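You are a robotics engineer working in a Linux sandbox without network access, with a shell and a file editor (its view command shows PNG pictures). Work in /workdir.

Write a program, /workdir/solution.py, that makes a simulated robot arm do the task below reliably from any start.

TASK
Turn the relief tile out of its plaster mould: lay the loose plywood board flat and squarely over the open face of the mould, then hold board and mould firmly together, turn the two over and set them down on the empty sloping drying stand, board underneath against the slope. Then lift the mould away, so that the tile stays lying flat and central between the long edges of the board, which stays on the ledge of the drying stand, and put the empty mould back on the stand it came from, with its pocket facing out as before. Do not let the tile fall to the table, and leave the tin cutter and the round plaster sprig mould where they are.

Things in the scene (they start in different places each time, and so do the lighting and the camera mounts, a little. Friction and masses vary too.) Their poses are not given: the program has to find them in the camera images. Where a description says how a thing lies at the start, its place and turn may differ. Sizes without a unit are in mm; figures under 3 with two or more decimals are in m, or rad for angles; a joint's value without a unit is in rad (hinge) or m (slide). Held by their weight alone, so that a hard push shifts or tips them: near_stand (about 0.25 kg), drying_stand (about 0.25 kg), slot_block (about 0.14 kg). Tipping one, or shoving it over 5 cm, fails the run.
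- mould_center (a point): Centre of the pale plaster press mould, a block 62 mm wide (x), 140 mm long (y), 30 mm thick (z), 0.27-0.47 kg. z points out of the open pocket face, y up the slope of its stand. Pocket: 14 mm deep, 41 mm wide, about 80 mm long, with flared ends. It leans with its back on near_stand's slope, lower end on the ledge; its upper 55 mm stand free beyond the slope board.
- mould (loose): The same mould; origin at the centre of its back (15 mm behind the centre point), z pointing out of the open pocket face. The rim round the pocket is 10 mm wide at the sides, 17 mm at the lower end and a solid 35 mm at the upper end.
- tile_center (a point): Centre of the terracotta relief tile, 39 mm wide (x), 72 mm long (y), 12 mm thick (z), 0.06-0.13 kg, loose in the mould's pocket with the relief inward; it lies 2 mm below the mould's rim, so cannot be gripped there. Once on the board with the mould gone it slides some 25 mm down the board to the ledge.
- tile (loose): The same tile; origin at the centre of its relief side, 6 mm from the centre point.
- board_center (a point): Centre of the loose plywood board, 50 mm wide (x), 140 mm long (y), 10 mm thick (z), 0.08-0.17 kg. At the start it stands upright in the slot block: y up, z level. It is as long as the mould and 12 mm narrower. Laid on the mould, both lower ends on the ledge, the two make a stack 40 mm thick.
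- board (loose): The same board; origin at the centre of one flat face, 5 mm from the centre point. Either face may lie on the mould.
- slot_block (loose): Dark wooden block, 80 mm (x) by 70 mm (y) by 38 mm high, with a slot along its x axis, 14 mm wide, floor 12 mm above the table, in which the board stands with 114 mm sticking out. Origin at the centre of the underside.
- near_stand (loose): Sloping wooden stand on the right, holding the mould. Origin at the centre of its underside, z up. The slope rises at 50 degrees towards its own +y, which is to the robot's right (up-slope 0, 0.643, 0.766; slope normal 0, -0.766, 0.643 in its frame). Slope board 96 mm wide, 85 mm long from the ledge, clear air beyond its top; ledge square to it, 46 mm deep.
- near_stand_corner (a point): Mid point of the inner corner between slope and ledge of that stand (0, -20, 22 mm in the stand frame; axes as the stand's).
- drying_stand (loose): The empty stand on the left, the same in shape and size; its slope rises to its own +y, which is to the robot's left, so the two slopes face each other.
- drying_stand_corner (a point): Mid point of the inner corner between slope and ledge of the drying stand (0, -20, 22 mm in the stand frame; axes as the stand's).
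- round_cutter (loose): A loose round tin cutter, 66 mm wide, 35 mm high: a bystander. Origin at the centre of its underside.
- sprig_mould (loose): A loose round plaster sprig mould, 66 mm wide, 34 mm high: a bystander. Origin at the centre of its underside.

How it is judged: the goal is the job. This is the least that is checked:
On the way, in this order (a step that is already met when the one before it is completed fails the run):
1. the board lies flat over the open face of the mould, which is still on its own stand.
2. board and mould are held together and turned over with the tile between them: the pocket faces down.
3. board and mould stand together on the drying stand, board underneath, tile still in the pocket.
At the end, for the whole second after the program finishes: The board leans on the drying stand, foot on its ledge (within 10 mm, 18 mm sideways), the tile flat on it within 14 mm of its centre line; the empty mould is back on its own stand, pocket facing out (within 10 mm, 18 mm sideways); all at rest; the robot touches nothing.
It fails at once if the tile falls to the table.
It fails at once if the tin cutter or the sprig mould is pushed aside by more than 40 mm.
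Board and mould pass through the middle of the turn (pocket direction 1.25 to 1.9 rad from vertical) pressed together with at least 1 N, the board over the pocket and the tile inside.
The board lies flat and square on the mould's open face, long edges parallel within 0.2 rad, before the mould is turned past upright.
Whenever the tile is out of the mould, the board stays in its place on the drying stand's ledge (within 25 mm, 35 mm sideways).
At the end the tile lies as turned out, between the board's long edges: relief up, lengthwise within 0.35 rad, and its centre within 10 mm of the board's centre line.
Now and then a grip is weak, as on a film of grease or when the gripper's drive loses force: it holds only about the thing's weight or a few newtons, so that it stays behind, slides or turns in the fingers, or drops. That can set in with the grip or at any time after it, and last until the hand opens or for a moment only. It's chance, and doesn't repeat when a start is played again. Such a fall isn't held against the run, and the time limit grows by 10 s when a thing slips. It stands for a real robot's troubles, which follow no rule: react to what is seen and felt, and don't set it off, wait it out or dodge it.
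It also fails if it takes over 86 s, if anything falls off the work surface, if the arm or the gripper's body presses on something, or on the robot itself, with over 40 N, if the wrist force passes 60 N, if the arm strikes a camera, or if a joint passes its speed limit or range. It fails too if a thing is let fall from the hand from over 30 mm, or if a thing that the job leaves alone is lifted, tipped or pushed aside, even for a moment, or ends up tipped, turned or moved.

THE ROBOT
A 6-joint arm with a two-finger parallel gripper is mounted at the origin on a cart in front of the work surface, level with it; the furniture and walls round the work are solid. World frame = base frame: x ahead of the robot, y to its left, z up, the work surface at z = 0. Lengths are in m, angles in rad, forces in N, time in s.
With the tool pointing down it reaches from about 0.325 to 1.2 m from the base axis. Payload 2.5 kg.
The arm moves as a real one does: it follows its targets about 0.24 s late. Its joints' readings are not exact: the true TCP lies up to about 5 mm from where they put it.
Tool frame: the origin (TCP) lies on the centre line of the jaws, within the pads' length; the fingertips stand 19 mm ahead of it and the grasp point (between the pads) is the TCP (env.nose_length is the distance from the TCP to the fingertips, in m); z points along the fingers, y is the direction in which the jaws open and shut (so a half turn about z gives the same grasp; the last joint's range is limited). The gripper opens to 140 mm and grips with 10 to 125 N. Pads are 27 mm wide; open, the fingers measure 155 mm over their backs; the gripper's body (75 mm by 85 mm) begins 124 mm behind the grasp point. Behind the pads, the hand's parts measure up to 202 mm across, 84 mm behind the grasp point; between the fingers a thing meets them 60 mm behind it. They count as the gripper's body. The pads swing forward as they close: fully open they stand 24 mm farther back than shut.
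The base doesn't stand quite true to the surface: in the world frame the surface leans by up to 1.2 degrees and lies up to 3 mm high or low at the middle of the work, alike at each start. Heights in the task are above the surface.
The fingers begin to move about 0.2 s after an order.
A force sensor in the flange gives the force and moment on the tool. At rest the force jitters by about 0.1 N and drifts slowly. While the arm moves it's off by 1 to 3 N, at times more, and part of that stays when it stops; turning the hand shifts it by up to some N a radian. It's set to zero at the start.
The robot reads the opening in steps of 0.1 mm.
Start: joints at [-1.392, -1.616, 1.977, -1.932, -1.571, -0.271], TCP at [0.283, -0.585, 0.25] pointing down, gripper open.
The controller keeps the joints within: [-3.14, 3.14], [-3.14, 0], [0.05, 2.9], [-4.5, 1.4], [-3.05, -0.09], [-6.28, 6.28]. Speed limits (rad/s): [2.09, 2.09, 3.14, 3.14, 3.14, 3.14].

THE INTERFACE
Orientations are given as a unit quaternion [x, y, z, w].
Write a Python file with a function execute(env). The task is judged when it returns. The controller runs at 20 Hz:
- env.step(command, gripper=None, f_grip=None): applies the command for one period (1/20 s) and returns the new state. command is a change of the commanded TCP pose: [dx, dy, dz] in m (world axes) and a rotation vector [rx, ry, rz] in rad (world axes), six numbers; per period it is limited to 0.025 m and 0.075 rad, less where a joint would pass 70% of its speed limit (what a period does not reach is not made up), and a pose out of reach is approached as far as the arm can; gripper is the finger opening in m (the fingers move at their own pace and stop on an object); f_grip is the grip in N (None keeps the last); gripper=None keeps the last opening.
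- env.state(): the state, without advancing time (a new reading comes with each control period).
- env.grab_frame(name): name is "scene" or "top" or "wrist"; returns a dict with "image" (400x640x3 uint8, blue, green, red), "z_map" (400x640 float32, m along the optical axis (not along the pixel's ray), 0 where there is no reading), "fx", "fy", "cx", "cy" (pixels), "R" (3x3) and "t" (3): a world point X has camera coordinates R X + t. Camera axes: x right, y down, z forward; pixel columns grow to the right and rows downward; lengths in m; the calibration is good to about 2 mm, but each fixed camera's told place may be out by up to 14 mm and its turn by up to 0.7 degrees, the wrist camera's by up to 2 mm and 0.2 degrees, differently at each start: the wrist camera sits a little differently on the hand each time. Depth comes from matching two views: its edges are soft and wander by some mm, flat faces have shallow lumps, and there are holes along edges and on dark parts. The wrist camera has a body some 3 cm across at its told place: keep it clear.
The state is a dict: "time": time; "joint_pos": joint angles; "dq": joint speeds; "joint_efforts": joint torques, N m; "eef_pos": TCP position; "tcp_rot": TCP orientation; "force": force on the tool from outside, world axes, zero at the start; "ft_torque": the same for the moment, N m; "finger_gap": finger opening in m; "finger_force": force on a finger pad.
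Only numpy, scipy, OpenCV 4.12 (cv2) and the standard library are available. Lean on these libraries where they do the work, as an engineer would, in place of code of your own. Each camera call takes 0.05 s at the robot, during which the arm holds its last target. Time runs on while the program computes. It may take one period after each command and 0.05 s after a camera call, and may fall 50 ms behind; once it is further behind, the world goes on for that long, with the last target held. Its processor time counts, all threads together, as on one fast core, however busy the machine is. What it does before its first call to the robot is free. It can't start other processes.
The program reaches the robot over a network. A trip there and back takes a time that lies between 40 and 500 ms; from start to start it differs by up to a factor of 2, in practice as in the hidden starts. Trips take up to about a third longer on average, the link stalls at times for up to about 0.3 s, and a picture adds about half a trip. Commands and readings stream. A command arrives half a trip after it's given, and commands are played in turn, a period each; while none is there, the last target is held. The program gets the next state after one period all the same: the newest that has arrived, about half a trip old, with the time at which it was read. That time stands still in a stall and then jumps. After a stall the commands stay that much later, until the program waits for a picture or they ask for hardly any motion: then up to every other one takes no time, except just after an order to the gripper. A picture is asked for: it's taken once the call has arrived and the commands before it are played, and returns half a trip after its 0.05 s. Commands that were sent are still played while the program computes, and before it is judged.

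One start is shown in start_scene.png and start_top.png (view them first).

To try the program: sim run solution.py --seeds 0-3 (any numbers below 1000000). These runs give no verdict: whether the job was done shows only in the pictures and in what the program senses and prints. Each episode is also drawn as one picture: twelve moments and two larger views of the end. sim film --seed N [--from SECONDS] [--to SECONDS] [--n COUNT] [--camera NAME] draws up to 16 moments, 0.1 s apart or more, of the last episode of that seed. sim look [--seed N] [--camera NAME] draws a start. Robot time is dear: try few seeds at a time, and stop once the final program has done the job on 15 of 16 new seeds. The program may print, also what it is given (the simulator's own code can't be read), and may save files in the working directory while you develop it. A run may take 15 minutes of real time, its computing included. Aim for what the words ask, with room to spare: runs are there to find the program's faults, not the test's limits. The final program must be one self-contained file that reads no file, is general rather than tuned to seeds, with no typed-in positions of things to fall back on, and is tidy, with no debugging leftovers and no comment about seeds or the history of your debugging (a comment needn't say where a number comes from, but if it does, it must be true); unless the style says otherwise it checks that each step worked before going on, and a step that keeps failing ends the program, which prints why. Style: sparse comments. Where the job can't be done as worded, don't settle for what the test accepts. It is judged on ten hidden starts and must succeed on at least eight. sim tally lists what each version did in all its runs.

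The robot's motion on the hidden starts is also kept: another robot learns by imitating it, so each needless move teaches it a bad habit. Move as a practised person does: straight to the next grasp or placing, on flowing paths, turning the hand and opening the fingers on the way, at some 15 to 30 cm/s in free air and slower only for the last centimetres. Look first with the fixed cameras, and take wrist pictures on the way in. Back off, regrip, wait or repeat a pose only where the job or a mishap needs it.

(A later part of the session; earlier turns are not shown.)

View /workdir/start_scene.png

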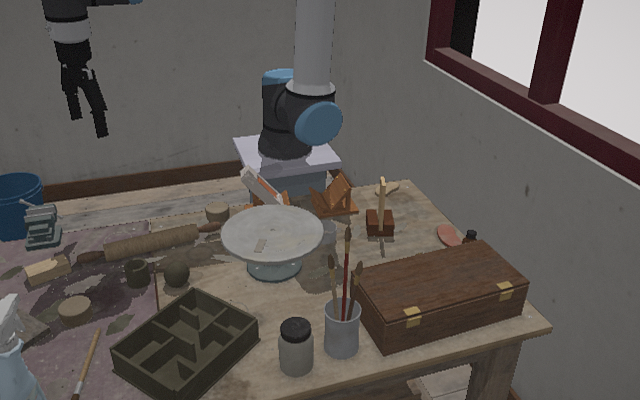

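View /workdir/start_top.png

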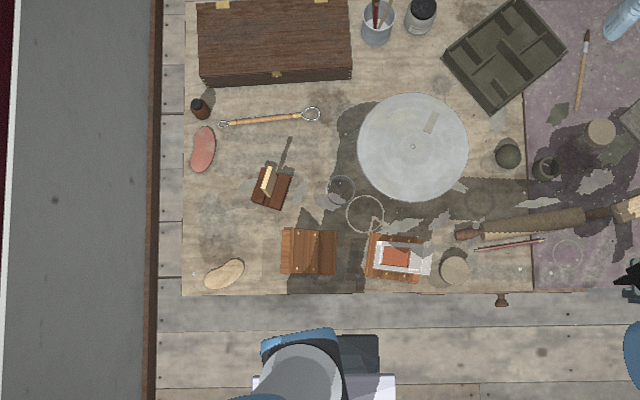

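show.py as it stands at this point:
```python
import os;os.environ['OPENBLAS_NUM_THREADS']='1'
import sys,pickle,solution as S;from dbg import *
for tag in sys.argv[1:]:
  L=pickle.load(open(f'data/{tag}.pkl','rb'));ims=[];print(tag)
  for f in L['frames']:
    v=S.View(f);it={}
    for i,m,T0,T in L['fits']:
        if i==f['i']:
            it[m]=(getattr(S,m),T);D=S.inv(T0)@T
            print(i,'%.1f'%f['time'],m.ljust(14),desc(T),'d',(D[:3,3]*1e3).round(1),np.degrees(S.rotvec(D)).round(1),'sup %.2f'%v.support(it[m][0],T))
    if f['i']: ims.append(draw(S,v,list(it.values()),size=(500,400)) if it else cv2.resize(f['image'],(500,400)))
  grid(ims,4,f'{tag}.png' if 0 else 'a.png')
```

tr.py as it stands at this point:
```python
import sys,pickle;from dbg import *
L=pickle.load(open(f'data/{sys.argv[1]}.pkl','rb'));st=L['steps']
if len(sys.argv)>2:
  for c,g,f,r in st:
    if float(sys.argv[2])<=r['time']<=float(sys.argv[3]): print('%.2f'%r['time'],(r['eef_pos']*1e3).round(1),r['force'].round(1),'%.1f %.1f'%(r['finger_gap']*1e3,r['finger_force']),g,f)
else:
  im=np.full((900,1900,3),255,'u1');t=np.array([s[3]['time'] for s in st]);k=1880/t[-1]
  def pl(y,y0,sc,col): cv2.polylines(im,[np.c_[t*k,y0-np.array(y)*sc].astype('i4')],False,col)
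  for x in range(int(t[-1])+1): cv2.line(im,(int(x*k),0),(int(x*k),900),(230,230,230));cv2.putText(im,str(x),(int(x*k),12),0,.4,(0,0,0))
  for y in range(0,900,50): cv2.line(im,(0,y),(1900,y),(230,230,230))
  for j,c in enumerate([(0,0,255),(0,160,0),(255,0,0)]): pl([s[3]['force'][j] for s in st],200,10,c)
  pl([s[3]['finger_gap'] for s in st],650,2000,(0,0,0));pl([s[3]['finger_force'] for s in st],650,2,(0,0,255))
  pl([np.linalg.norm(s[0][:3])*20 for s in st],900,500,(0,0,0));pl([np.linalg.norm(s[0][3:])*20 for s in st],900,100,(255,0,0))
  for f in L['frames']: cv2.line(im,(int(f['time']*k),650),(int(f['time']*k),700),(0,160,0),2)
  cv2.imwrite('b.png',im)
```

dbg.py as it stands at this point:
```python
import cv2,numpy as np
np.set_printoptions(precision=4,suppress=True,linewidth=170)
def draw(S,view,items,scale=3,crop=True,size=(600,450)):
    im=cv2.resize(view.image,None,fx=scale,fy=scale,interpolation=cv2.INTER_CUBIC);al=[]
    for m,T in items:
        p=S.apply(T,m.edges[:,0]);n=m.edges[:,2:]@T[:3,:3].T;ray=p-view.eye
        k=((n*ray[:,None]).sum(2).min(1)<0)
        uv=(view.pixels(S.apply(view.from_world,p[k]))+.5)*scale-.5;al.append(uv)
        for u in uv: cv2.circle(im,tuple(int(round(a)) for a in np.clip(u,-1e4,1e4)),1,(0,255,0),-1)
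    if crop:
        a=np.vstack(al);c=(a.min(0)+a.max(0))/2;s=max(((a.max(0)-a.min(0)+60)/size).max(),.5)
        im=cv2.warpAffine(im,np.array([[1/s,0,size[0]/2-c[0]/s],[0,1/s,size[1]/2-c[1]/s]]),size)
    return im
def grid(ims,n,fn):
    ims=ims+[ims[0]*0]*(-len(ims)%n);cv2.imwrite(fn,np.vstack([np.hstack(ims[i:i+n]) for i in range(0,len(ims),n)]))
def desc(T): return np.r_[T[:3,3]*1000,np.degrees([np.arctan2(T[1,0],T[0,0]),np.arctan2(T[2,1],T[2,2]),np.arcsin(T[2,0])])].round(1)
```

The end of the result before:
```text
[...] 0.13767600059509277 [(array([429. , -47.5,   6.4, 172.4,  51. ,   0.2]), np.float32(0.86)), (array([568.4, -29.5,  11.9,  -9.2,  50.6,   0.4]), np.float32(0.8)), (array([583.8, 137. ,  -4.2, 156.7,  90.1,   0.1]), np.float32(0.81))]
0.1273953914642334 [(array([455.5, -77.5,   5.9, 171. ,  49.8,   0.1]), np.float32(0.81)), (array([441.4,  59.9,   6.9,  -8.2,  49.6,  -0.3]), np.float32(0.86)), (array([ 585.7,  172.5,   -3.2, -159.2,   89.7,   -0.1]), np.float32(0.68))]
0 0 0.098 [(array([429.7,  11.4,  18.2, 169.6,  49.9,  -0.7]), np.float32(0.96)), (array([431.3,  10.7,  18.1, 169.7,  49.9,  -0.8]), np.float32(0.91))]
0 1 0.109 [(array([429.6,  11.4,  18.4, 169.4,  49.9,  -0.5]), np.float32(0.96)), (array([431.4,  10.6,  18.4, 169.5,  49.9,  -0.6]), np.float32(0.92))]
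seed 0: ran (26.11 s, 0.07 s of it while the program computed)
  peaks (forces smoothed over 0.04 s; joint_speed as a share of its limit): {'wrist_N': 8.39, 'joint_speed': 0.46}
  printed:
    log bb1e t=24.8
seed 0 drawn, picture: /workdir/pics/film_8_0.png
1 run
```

```bash
cd /workdir; python3 show.py bb1e; python3 tr.py bb1e
```

View /workdir/pics/film_8_0.png

View /workdir/a.png

View /workdir/b.png

```text
bb1e
1 0.2 LOADED_STAND   [438.7  14.3  23.5 169.3  50.4  -0.2] d [ 2.9 -0.6  1.7] [-0.1 -0.6 -0.5] sup 0.76
1 0.2 STAND          [523.3 207.2  23.8   4.3  50.6  -0.1] d [-4.4  0.   0.6] [0.  1.6 1.3] sup 0.80
1 0.2 BOARD_IN_BLOCK [637.7  96.6  15.7 144.3  89.9   0.3] d [2.  1.1 0.4] [ 0. -1. -0.] sup 0.68
2 3.5 BOARD_IN_BLOCK [620.7 100.6  11.2 146.1  89.7  -0.3] d [16.1 -4.6 -6.7] [-0.3  1.8 -0.6] sup 0.89
2 3.5 BOARD          [620.9 100.2  11.2 145.8  89.7  -0.6] d [-0.4  0.  -0.2] [ 0.  -0.3 -0.3] sup 0.97
3 7.0 BOARD          [437.9  58.2 101.9 168.   63.5   0.4] d [0.7 0.5 0.2] [-0.2  0.   0. ] sup 0.96
3 7.0 LOADED_STAND   [430.5  13.3  18.5 169.3  50.1  -0.5] d [-9.6  1.7 -2.8] [-0.3  0.3 -0.2] sup 0.97
3 7.0 MOULD          [430.5  13.5  18.9 169.3  50.   -0.6] d [-0.   0.2  0.4] [-0.1  0.  -0. ] sup 0.96
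4 8.8 MOULD          [430.4  14.4  19.6 169.4  50.   -0.6] d [0.3 0.  1.1] [0. 0. 0.] sup 0.93
4 8.8 BOARD          [434.9  36.5  38.7 169.4  50.   -0.6] d [-0.5  0.1 -0.5] [-0.  0.  0.] sup 0.89
5 14.0 STACK          [ 505.8  157.5   98.9 -176.3  115.9    0.3] d [ 0.7 -1.1  0.7] [ 0.1 -0.   0.2] sup 0.96
5 14.0 STAND          [516.5 202.6  20.5   4.   50.3  -0. ] d [ 9.5 -5.   8.1] [-0.3 -0.3 -0.2] sup 0.94
6 15.7 STACK          [ 517.4  172.2   46.9 -175.6  129.7   -0.1] d [ 1.2  0.9 -0.2] [ 0.   0.2 -0.4] sup 0.96
7 21.2 MOULD          [434.5  33.2 100.5 169.9  64.1  -0.5] d [-0.1 -0.8  3.1] [ 0.1 -0.  -0.1] sup 0.97
7 21.2 STAND          [431.1  15.   18.5 169.2  50.1  -0.6] d [-0.3 -1.1  1.3] [-0.  -0.1 -0.1] sup 0.97
8 23.3 MOULD          [430.4  14.5  19.6 169.1  50.1  -0.6] d [0.6 1.2 0.2] [ 0.  -0.  -0.1] sup 0.96
```

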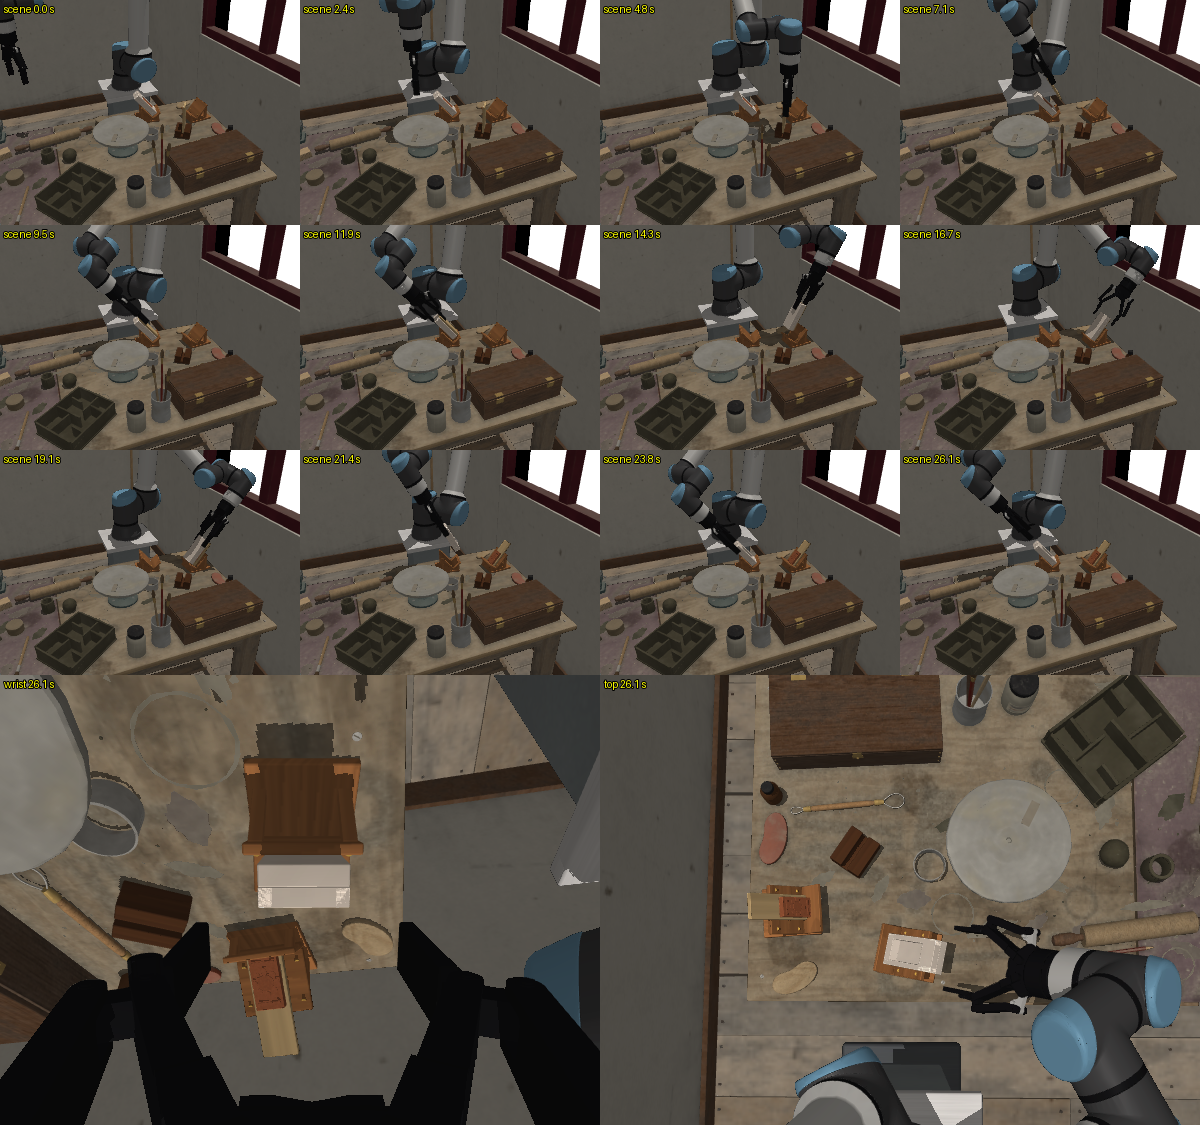

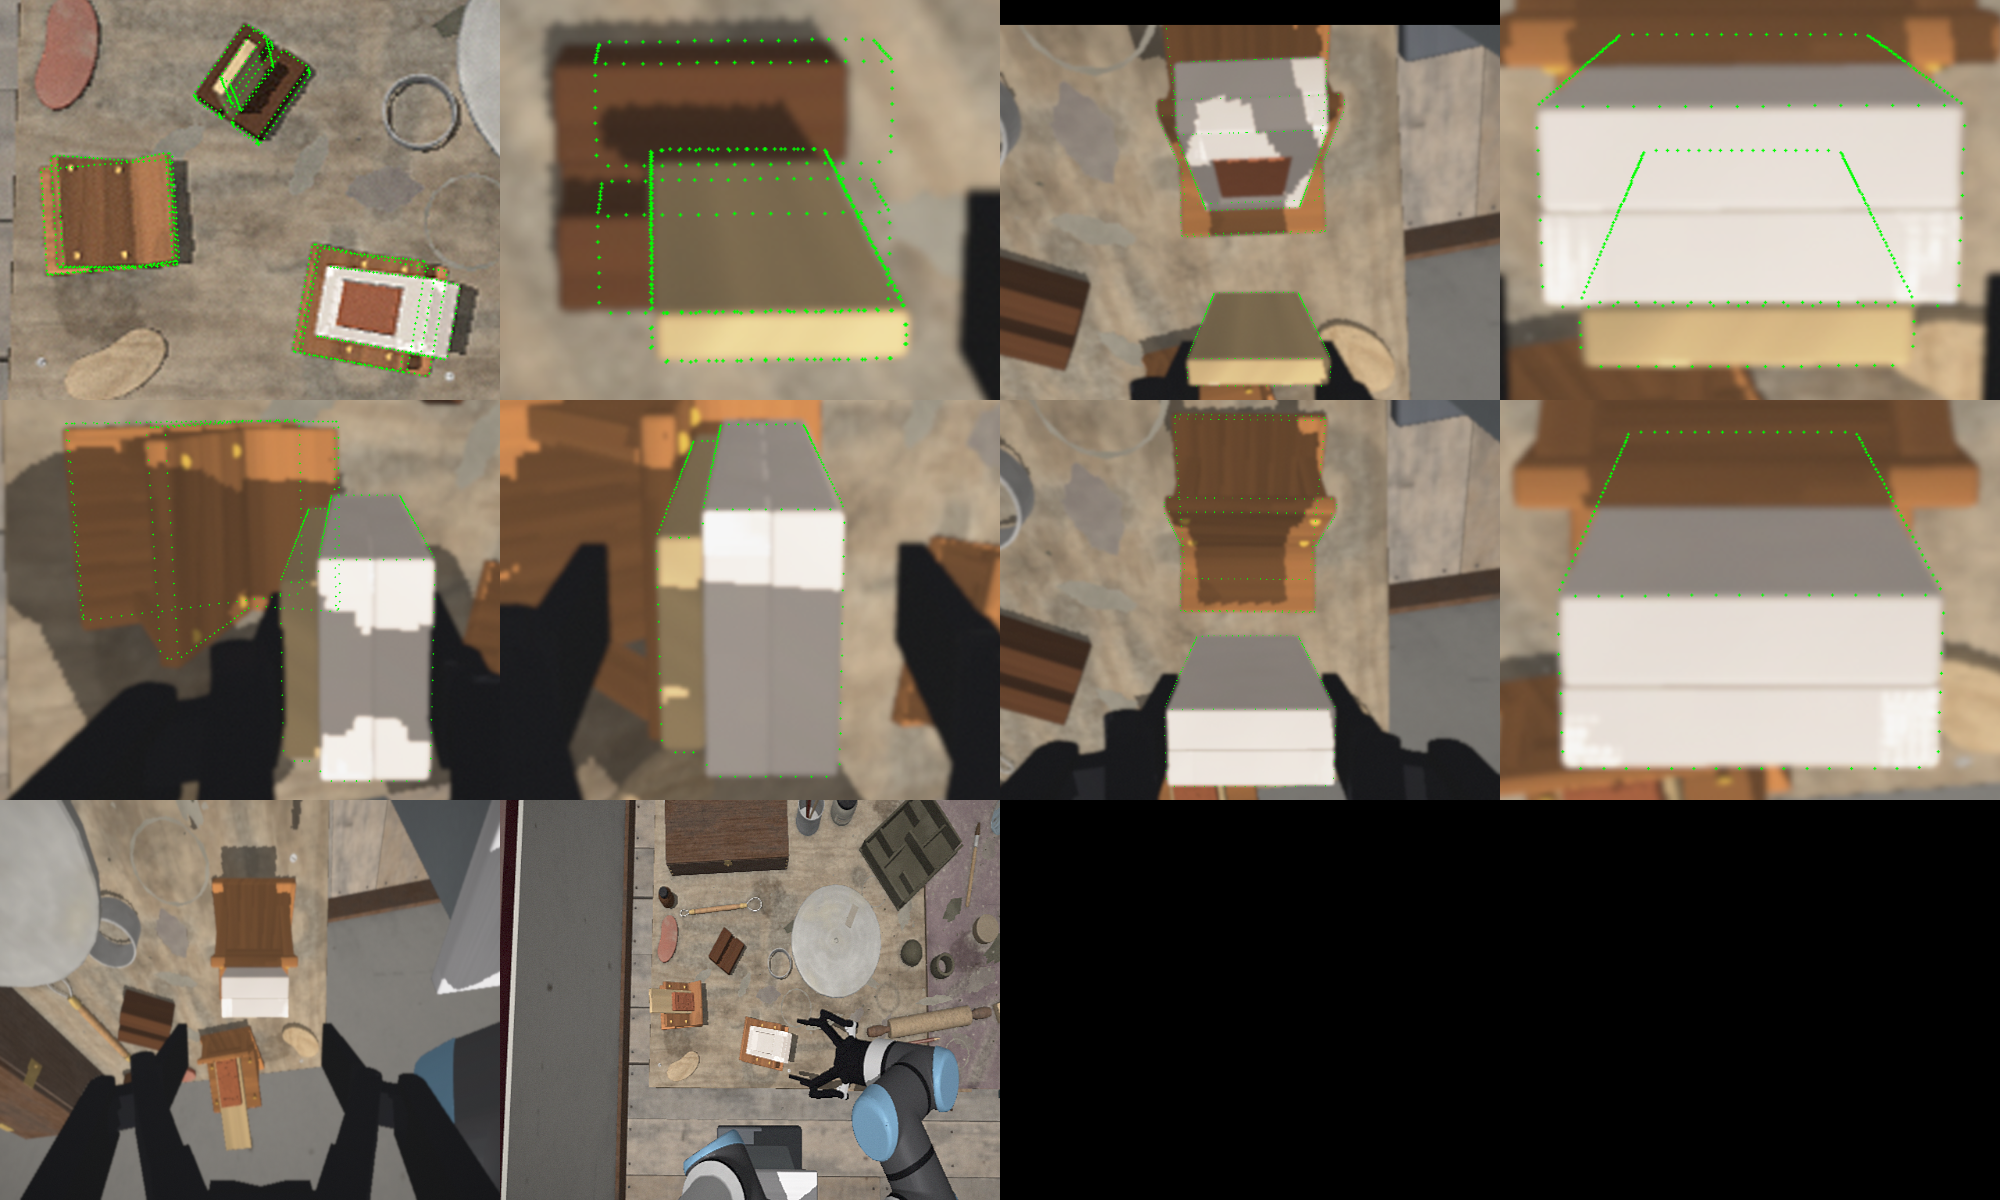

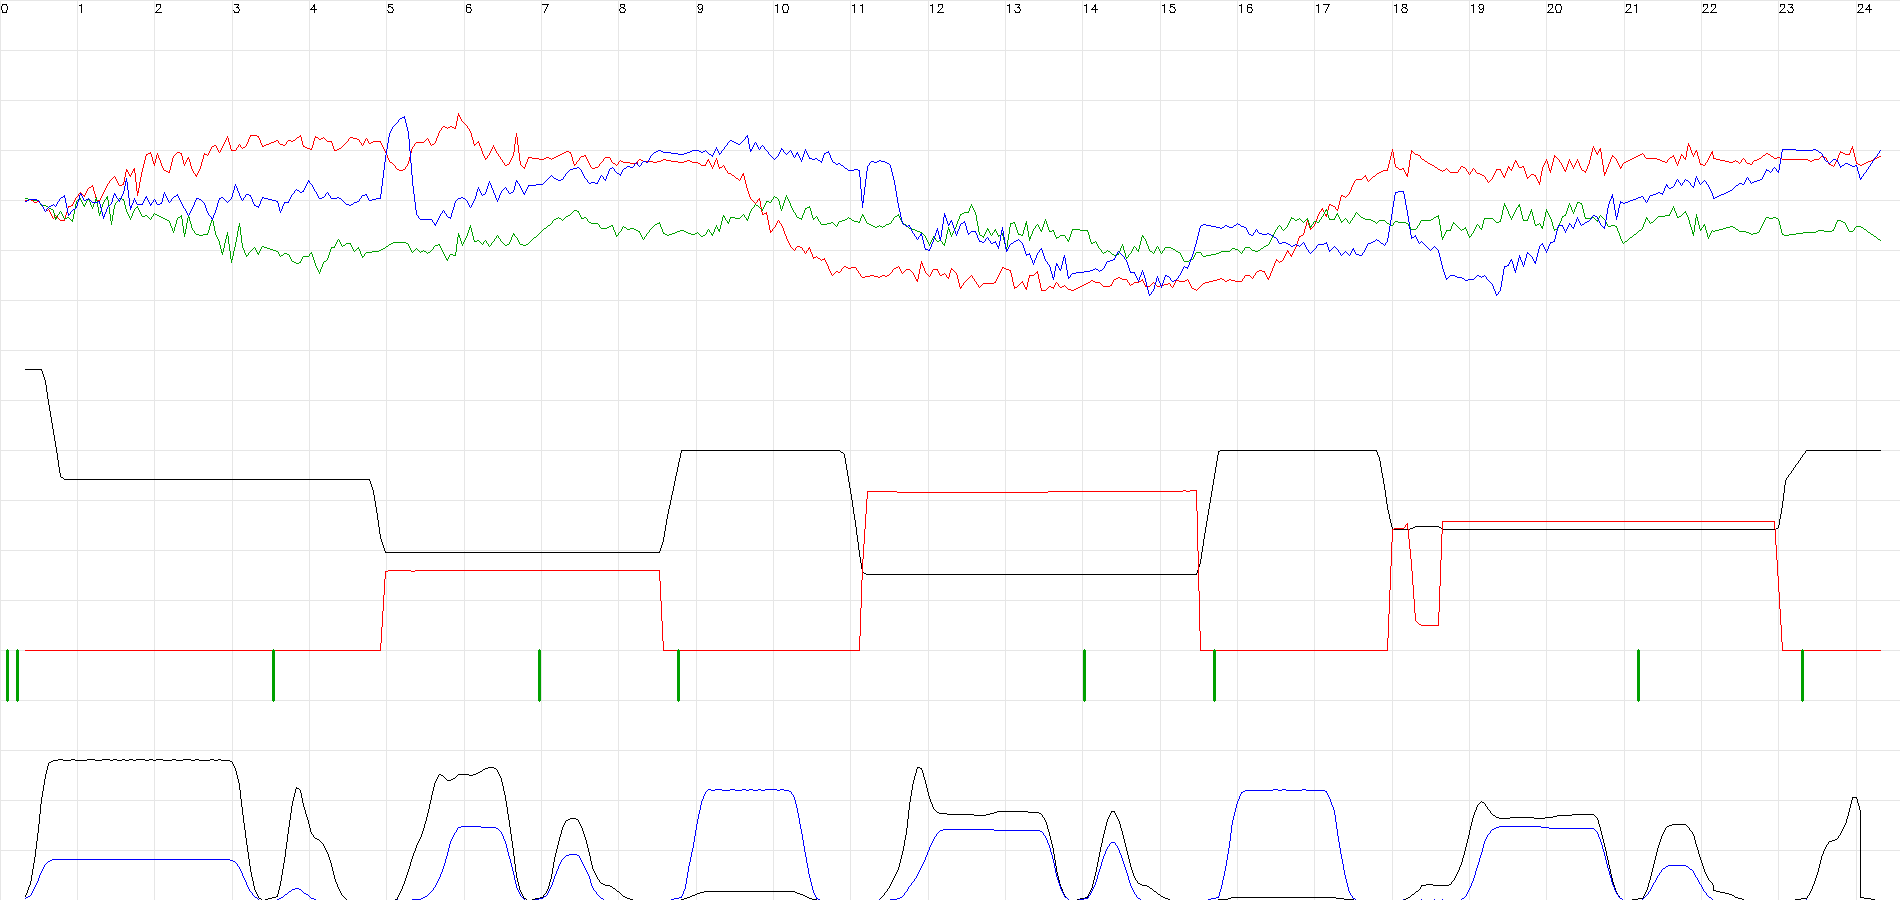

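```bash
cd /workdir; cat > sm.py <<'E'
import os;os.environ['OPENBLAS_NUM_THREADS']='1'
import sys,pickle,solution as S;from dbg import *
ims=[]
for tag in sys.argv[1:]:
  L=pickle.load(open(f'data/{tag}.pkl','rb'));print(tag)
  for i,m,T0,T in L['fits']:
    f=L['frames'][i];D=S.inv(T0)@T
    if i>1: print(' ',i,'%.1f'%f['time'],m.ljust(14),'d',(D[:3,3]*1e3).round(1),np.degrees(S.rotvec(D)).round(1),'sup %.2f'%S.View(f).support(getattr(S,m),T))
  F=0;w=[];hold=False
  for c,g,f,r in L['steps']:
    if f: F=f
    if g is not None: hold=False;want=g==0
    if want and r['finger_force']>.8*F: hold=True
    if hold and r['finger_force']<.7*F: w.append((round(r['time'],2),round(r['finger_force']),round(r['finger_gap']*1e3)))
  print('  weak',w[::3])
E
sim run dev.py --seeds 1-8 | tee out.txt; python3 sm.py $(grep -o 'log ....' out.txt | cut -c5-)
```

```text
seed 1: ran (26.28 s, 0.05 s of it while the program computed)
  peaks (forces smoothed over 0.04 s; joint_speed as a share of its limit): {'wrist_N': 8.72, 'joint_speed': 0.42}
  printed:
    log 9a81 t=25.0
seed 2: ran (26.06 s)
  peaks (forces smoothed over 0.04 s; joint_speed as a share of its limit): {'wrist_N': 10.16, 'joint_speed': 0.41}
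  printed:
    log 863c t=24.7
seed 3: ran (25.69 s)
  peaks (forces smoothed over 0.04 s; joint_speed as a share of its limit): {'wrist_N': 8.59, 'joint_speed': 0.43}
  printed:
    log 289e t=24.4
seed 4: ran (25.99 s, 0.08 s of it while the program computed)
  peaks (forces smoothed over 0.04 s; joint_speed as a share of its limit): {'wrist_N': 8.95, 'joint_speed': 0.43}
  printed:
    log 8f3f t=24.7
seed 5: ran (25.43 s)
  peaks (forces smoothed over 0.04 s; joint_speed as a share of its limit): {'wrist_N': 14.7, 'joint_speed': 0.42}
  printed:
    log ce04 t=24.1
seed 6: ran (25.97 s)
  peaks (forces smoothed over 0.04 s; joint_speed as a share of its limit): {'wrist_N': 7.43, 'joint_speed': 0.42}
  printed:
    log 3b03 t=24.6
seed 7: ran (25.66 s, 0.07 s of it while the program computed)
  peaks (forces smoothed over 0.04 s; joint_speed as a share of its limit): {'wrist_N': 8.69, 'joint_speed': 0.46}
  printed:
    log 56ef t=24.3
seed 8: ran (25.58 s)
  peaks (forces smoothed over 0.04 s; joint_speed as a share of its limit): {'wrist_N': 8.35, 'joint_speed': 0.41}
  printed:
    log 9bcd t=24.3
seed 1 drawn, picture: /workdir/pics/film_16_1.png
seed 2 drawn, picture: /workdir/pics/film_16_2.png
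seed 3 drawn, picture: /workdir/pics/film_16_3.png
seed 4 drawn, picture: /workdir/pics/film_16_4.png
seed 5 drawn, picture: /workdir/pics/film_16_5.png
seed 6 drawn, picture: /workdir/pics/film_16_6.png
seed 7 drawn, picture: /workdir/pics/film_16_7.png
seed 8 drawn, picture: /workdir/pics/film_16_8.png
8 run
9a81
  2 3.8 BOARD_IN_BLOCK d [-30.4   0.9 -11.7] [-0.6 -1.1 -0.1] sup 0.88
  2 3.8 BOARD          d [10.   0.  -0.1] [-0.  -0.1 -0.3] sup 0.97
  3 7.5 BOARD          d [-0.7  1.   0.2] [-0.2 -0.   0.1] sup 0.95
  3 7.5 LOADED_STAND   d [12.3 -2.7  8. ] [-0.  -0.  -0.5] sup 0.97
  3 7.5 MOULD          d [-0.   0.3  0.1] [ 0.  0. -0.] sup 0.96
  4 9.4 MOULD          d [0.1 0.5 1.1] [0.  0.1 0. ] sup 0.94
  4 9.4 BOARD          d [ 1.   0.2 -0.4] [-0.   0.  -0.1] sup 0.89
  5 14.5 STACK          d [ 3.3 -0.7  2.3] [0.  0.1 0.5] sup 0.96
  5 14.5 STAND          d [-6.5  3.5 -6.9] [-0.2 -0.6 -0.5] sup 0.90
  6 16.2 STACK          d [ 0.6  1.5 -0.2] [ 0.1  0.2 -0.4] sup 0.96
  7 21.7 MOULD          d [-2.9 -0.5 -1.2] [ 0.4 -0.1 -0.4] sup 0.97
  7 21.7 STAND          d [-0.6 -1.   1. ] [-0.1  0.  -0.1] sup 0.98
  8 23.7 MOULD          d [0.3 1.7 1.1] [ 0.  -0.1 -0.1] sup 0.96
  weak []
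863c
  2 3.2 BOARD_IN_BLOCK d [ 13.1 -11.8  -7.1] [ 0.3  0.4 -1. ] sup 0.95
  2 3.2 BOARD          d [ 0.8 -0.4  0.3] [ 0.   0.2 -0.1] sup 0.97
  3 6.8 BOARD          d [ 0.5 -0.8  0. ] [-0.  0.  0.] sup 0.96
  3 6.8 LOADED_STAND   d [-0.4 -0.3  1.8] [0.5 0.7 0.2] sup 0.97
  3 6.8 MOULD          d [-0.1 -0.3  0. ] [ 0.   0.1 -0. ] sup 0.96
  4 8.6 MOULD          d [-0.6 -0.   0.3] [0.  0.1 0. ] sup 0.93
  4 8.6 BOARD          d [ 0.5  0.2 -0.5] [-0.   0.  -0.1] sup 0.89
  5 14.0 STACK          d [ 1.2 -1.   0.7] [0.1 0.  0.2] sup 0.96
  5 14.0 STAND          d [ 5.2 -0.5  0.9] [ 0.5 -0.3  0.3] sup 0.95
  6 15.7 STACK          d [ 0.3  0.1 -0.1] [ 0.1 -0.  -0.1] sup 0.96
  7 21.5 MOULD          d [ 0.1 -0.7  2.5] [-0.4 -0.1  0.1] sup 0.96
  7 21.5 STAND          d [-0.6 -0.4  1. ] [0.1 0.2 0. ] sup 0.98
  8 23.4 MOULD          d [ 1.3 -0.2 -0.2] [-0.  -0.1 -0.1] sup 0.96
  weak []
289e
  2 3.5 BOARD_IN_BLOCK d [-4.2 -4.3  6.2] [ 0.2 -0.1 -0.3] sup 0.87
  2 3.5 BOARD          d [ 7.8 -0.3 -0.1] [ 0.3  0.  -0.4] sup 0.97
  3 6.9 BOARD          d [-0.2 -0.3  0.3] [ 0.  -0.  -0.1] sup 0.96
  3 6.9 LOADED_STAND   d [ 0.4 -1.8  0.2] [-0.2 -0.  -0.6] sup 0.98
  3 6.9 MOULD          d [-0.  -0.4  0.4] [-0.2  0.1 -0. ] sup 0.96
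  4 8.8 MOULD          d [ 0.2 -0.3  0.8] [-0.  0.  0.] sup 0.94
  4 8.8 BOARD          d [ 0.5  0.1 -0.7] [-0. -0. -0.] sup 0.89
  5 13.8 STACK          d [ 0.3 -0.7  1.5] [-0.  -0.   0.4] sup 0.96
  5 13.8 STAND          d [ 4.9  2.3 -0.7] [0.2 0.2 0.5] sup 0.94
  6 15.8 STACK          d [0.7 0.1 0.2] [-0.1 -0.1 -0.2] sup 0.96
  7 21.1 MOULD          d [-0.4 -2.7 12.3] [-0.3 -0.  -0.1] sup 0.97
  7 21.1 STAND          d [-0.3 -0.5  0.7] [-0.  -0.1 -0.1] sup 0.98
  8 23.1 MOULD          d [ 0.5  0.2 -0.2] [-0.  -0.1 -0.1] sup 0.96
  weak [(18.38, 12, 62), (18.52, 9, 62), (18.67, 9, 62), (18.82, 9, 62), (18.98, 8, 62)]
8f3f
  2 3.8 BOARD_IN_BLOCK d [-3.7 11.8 -8.7] [-0.6  1.4  0.9] sup 0.95
  2 3.8 BOARD          d [-2.9  0.5 -0.3] [ 0.  -0.3 -0.4] sup 0.97
  3 7.6 BOARD          d [ 0.2 -0.4 -4.5] [ 1.9 -0.   0. ] sup 0.97
  3 7.6 LOADED_STAND   d [-2.7 -1.   1.1] [-0.4  0.4 -0.4] sup 0.97
  3 7.6 MOULD          d [-0.1  0.2  0.1] [-0.1  0.1 -0.1] sup 0.96
  4 9.3 MOULD          d [-0.   0.   1.6] [-0.  -0.  -0.1] sup 0.94
  4 9.3 BOARD          d [-0.1  0.1 -0.6] [-0.  0. -0.] sup 0.89
  5 14.4 STACK          d [-0.8 -0.5  1.1] [0.1 0.  0. ] sup 0.95
  5 14.4 STAND          d [ 5.2 -0.9  1.2] [0.  1.1 1. ] sup 0.96
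  6 16.2 STACK          d [ 1.2  1.3 -0.3] [-0.2  0.3 -0.3] sup 0.96
  7 21.5 MOULD          d [-0.3 -0.4 -0.6] [ 0.1 -0.  -0.1] sup 0.97
  7 21.5 STAND          d [-0.6 -0.2 -0.1] [-0.  -0.1 -0.2] sup 0.98
  8 23.4 MOULD          d [0.9 1.6 0.4] [ 0.1 -0.1 -0.2] sup 0.96
  weak [(5.55, 21, 49), (5.7, 20, 49), (5.85, 20, 49), (6.0, 20, 49), (6.15, 20, 49), (6.29, 20, 49), (6.44, 20, 49), (6.59, 20, 49), (6.75, 20, 49), (6.9, 20, 49)]
ce04
  2 3.8 BOARD_IN_BLOCK d [ 1.6 14.5 -4.8] [-0.9  1.6 -0.4] sup 0.86
  2 3.8 BOARD          d [11.  -1.1  0.4] [-0.2 -0.2 -0.3] sup 0.97
  3 7.3 BOARD          d [ 0.5 -0.9  0.3] [0.1 0.  0. ] sup 0.95
  3 7.3 LOADED_STAND   d [-0.7 -2.4  0.1] [-0.6  0.4  0.1] sup 0.97
  3 7.3 MOULD          d [-0.1 -0.7  0. ] [-0.1  0.  -0. ] sup 0.96
  4 9.1 MOULD          d [-0.  -1.   0.5] [-0.1 -0.1  0. ] sup 0.94
  4 9.1 BOARD          d [-0.3  0.2 -0.8] [-0.  0. -0.] sup 0.89
  5 14.0 STACK          d [-1.3 -0.5  1.7] [-0.2  0.   0.8] sup 0.96
  5 14.0 STAND          d [ 6.6  0.1 -1.8] [-0.2 -0.3 -0.1] sup 0.94
  6 15.8 STACK          d [ 0.8 -0.8  1.1] [ 0.   0.  -0.2] sup 0.95
  7 20.9 MOULD          d [ 0.1 -0.9  4.9] [-2.5 -0.   0. ] sup 0.96
  7 20.9 STAND          d [-0.1  1.1 -0. ] [-0.   0.1 -0.1] sup 0.97
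  8 22.8 MOULD          d [ 0.5 -1.6 -1.5] [-0.2 -0.1 -0.1] sup 0.95
  weak []
3b03
  2 3.4 BOARD_IN_BLOCK d [1.3 2.7 0.7] [0.3 0.3 0.9] sup 0.95
  2 3.4 BOARD          d [-1.3 -0.3 -0.4] [ 0.4 -0.2 -0.1] sup 0.97
  3 6.8 BOARD          d [-0.  -0.1  0.8] [-0.3 -0.  -0.2] sup 0.96
  3 6.8 LOADED_STAND   d [ 1.1 -1.2  3.3] [-0.1  0.1 -0.2] sup 0.97
  3 6.8 MOULD          d [-0.  -0.2  0.3] [-0.1  0.1 -0. ] sup 0.96
  4 8.6 MOULD          d [ 0.  -0.2  0.5] [-0.  0.  0.] sup 0.94
  4 8.6 BOARD          d [-0.2  0.2 -0.7] [-0.  0. -0.] sup 0.89
  5 13.9 STACK          d [ 0.1 -0.8  1.2] [-0.1 -0.   0.4] sup 0.96
  5 13.9 STAND          d [ 3.4  1.9 -2.3] [0.6 0.  0.4] sup 0.97
  6 15.8 STACK          d [0.5 0.3 0.5] [-0.2 -0.1  0.2] sup 0.96
  7 21.5 MOULD          d [ 0.2 -0.6  0.9] [-0.2 -0.1 -0. ] sup 0.97
  7 21.5 STAND          d [-0.3 -0.5  1. ] [-0.   0.1 -0. ] sup 0.97
  8 23.4 MOULD          d [ 0.6  0.2 -0.2] [-0.1 -0.1 -0.1] sup 0.96
  weak []
56ef
  2 3.6 BOARD_IN_BLOCK d [ 2.2 -2.9 -2.5] [-0.4 -2.2 -1.1] sup 0.95
  2 3.6 BOARD          d [ 0.8 -0.5 -0.1] [0.1 0.2 0.1] sup 0.97
  3 7.0 BOARD          d [ 0.1 -0.1  1. ] [-0.5 -0.1  0.1] sup 0.96
  3 7.0 LOADED_STAND   d [1.4 0.5 1.2] [-0.2  0.3 -0.5] sup 0.96
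  3 7.0 MOULD          d [-0.2 -0.2  0.1] [-0.1  0.1 -0.1] sup 0.96
  4 8.8 MOULD          d [ 0.4 -0.3  0.4] [-0.   0.1  0. ] sup 0.93
  4 8.8 BOARD          d [ 0.1  0.1 -0.5] [-0.  0. -0.] sup 0.89
  5 14.1 STACK          d [ 0.7 -0.7  1.6] [0.1 0.  0.4] sup 0.96
  5 14.1 STAND          d [ 2.2  0.4 -2.1] [-0.1 -2.8 -2. ] sup 0.95
  6 15.7 STACK          d [0.7 0.2 0.1] [ 0.1 -0.3  0.2] sup 0.95
  7 21.1 MOULD          d [-0.5 -0.7  1.2] [-0.7 -0.1  0. ] sup 0.97
  7 21.1 STAND          d [-0.1 -0.2  0.5] [ 0.1 -0.1 -0.2] sup 0.98
  8 23.1 MOULD          d [ 1.4  0.3 -1.1] [-0.1 -0.1 -0.1] sup 0.96
  weak []
9bcd
  2 3.8 BOARD_IN_BLOCK d [-0.5 -3.3  3.3] [-0.4  0.4 -0.2] sup 0.89
  2 3.8 BOARD          d [-9.  -0.2  0.3] [-0.2  0.7 -0.3] sup 0.97
  3 7.3 BOARD          d [-0.3 -0.1  0.7] [-0.2 -0.   0.1] sup 0.96
  3 7.3 LOADED_STAND   d [ 1.2 -0.8  3.2] [-0.5  0.6 -0.2] sup 0.96
  3 7.3 MOULD          d [-0.  -0.3  0.1] [-0.1  0.1 -0. ] sup 0.96
  4 9.2 MOULD          d [-0.3 -0.2  0.8] [-0.   0.1  0.1] sup 0.93
  4 9.2 BOARD          d [ 0.7  0.2 -0.7] [-0.   0.  -0.1] sup 0.89
  5 14.2 STACK          d [ 1.5 -0.7  1.8] [0.1 0.  0.4] sup 0.96
  5 14.2 STAND          d [ 1.5  2.4 -0.8] [-0.1 -2.2 -1.4] sup 0.94
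  6 15.9 STACK          d [0.5 0.2 0.1] [ 0.2 -0.1  0.1] sup 0.96
  7 21.1 MOULD          d [-1.  -0.5 -0.4] [ 0.1 -0.1  0. ] sup 0.97
  7 21.1 STAND          d [-0.3 -0.2  0.8] [ 0.1 -0.1 -0.2] sup 0.98
  8 23.0 MOULD          d [ 1.4 -0.2 -0.4] [-0.1 -0.  -0. ] sup 0.96
  weak []
```

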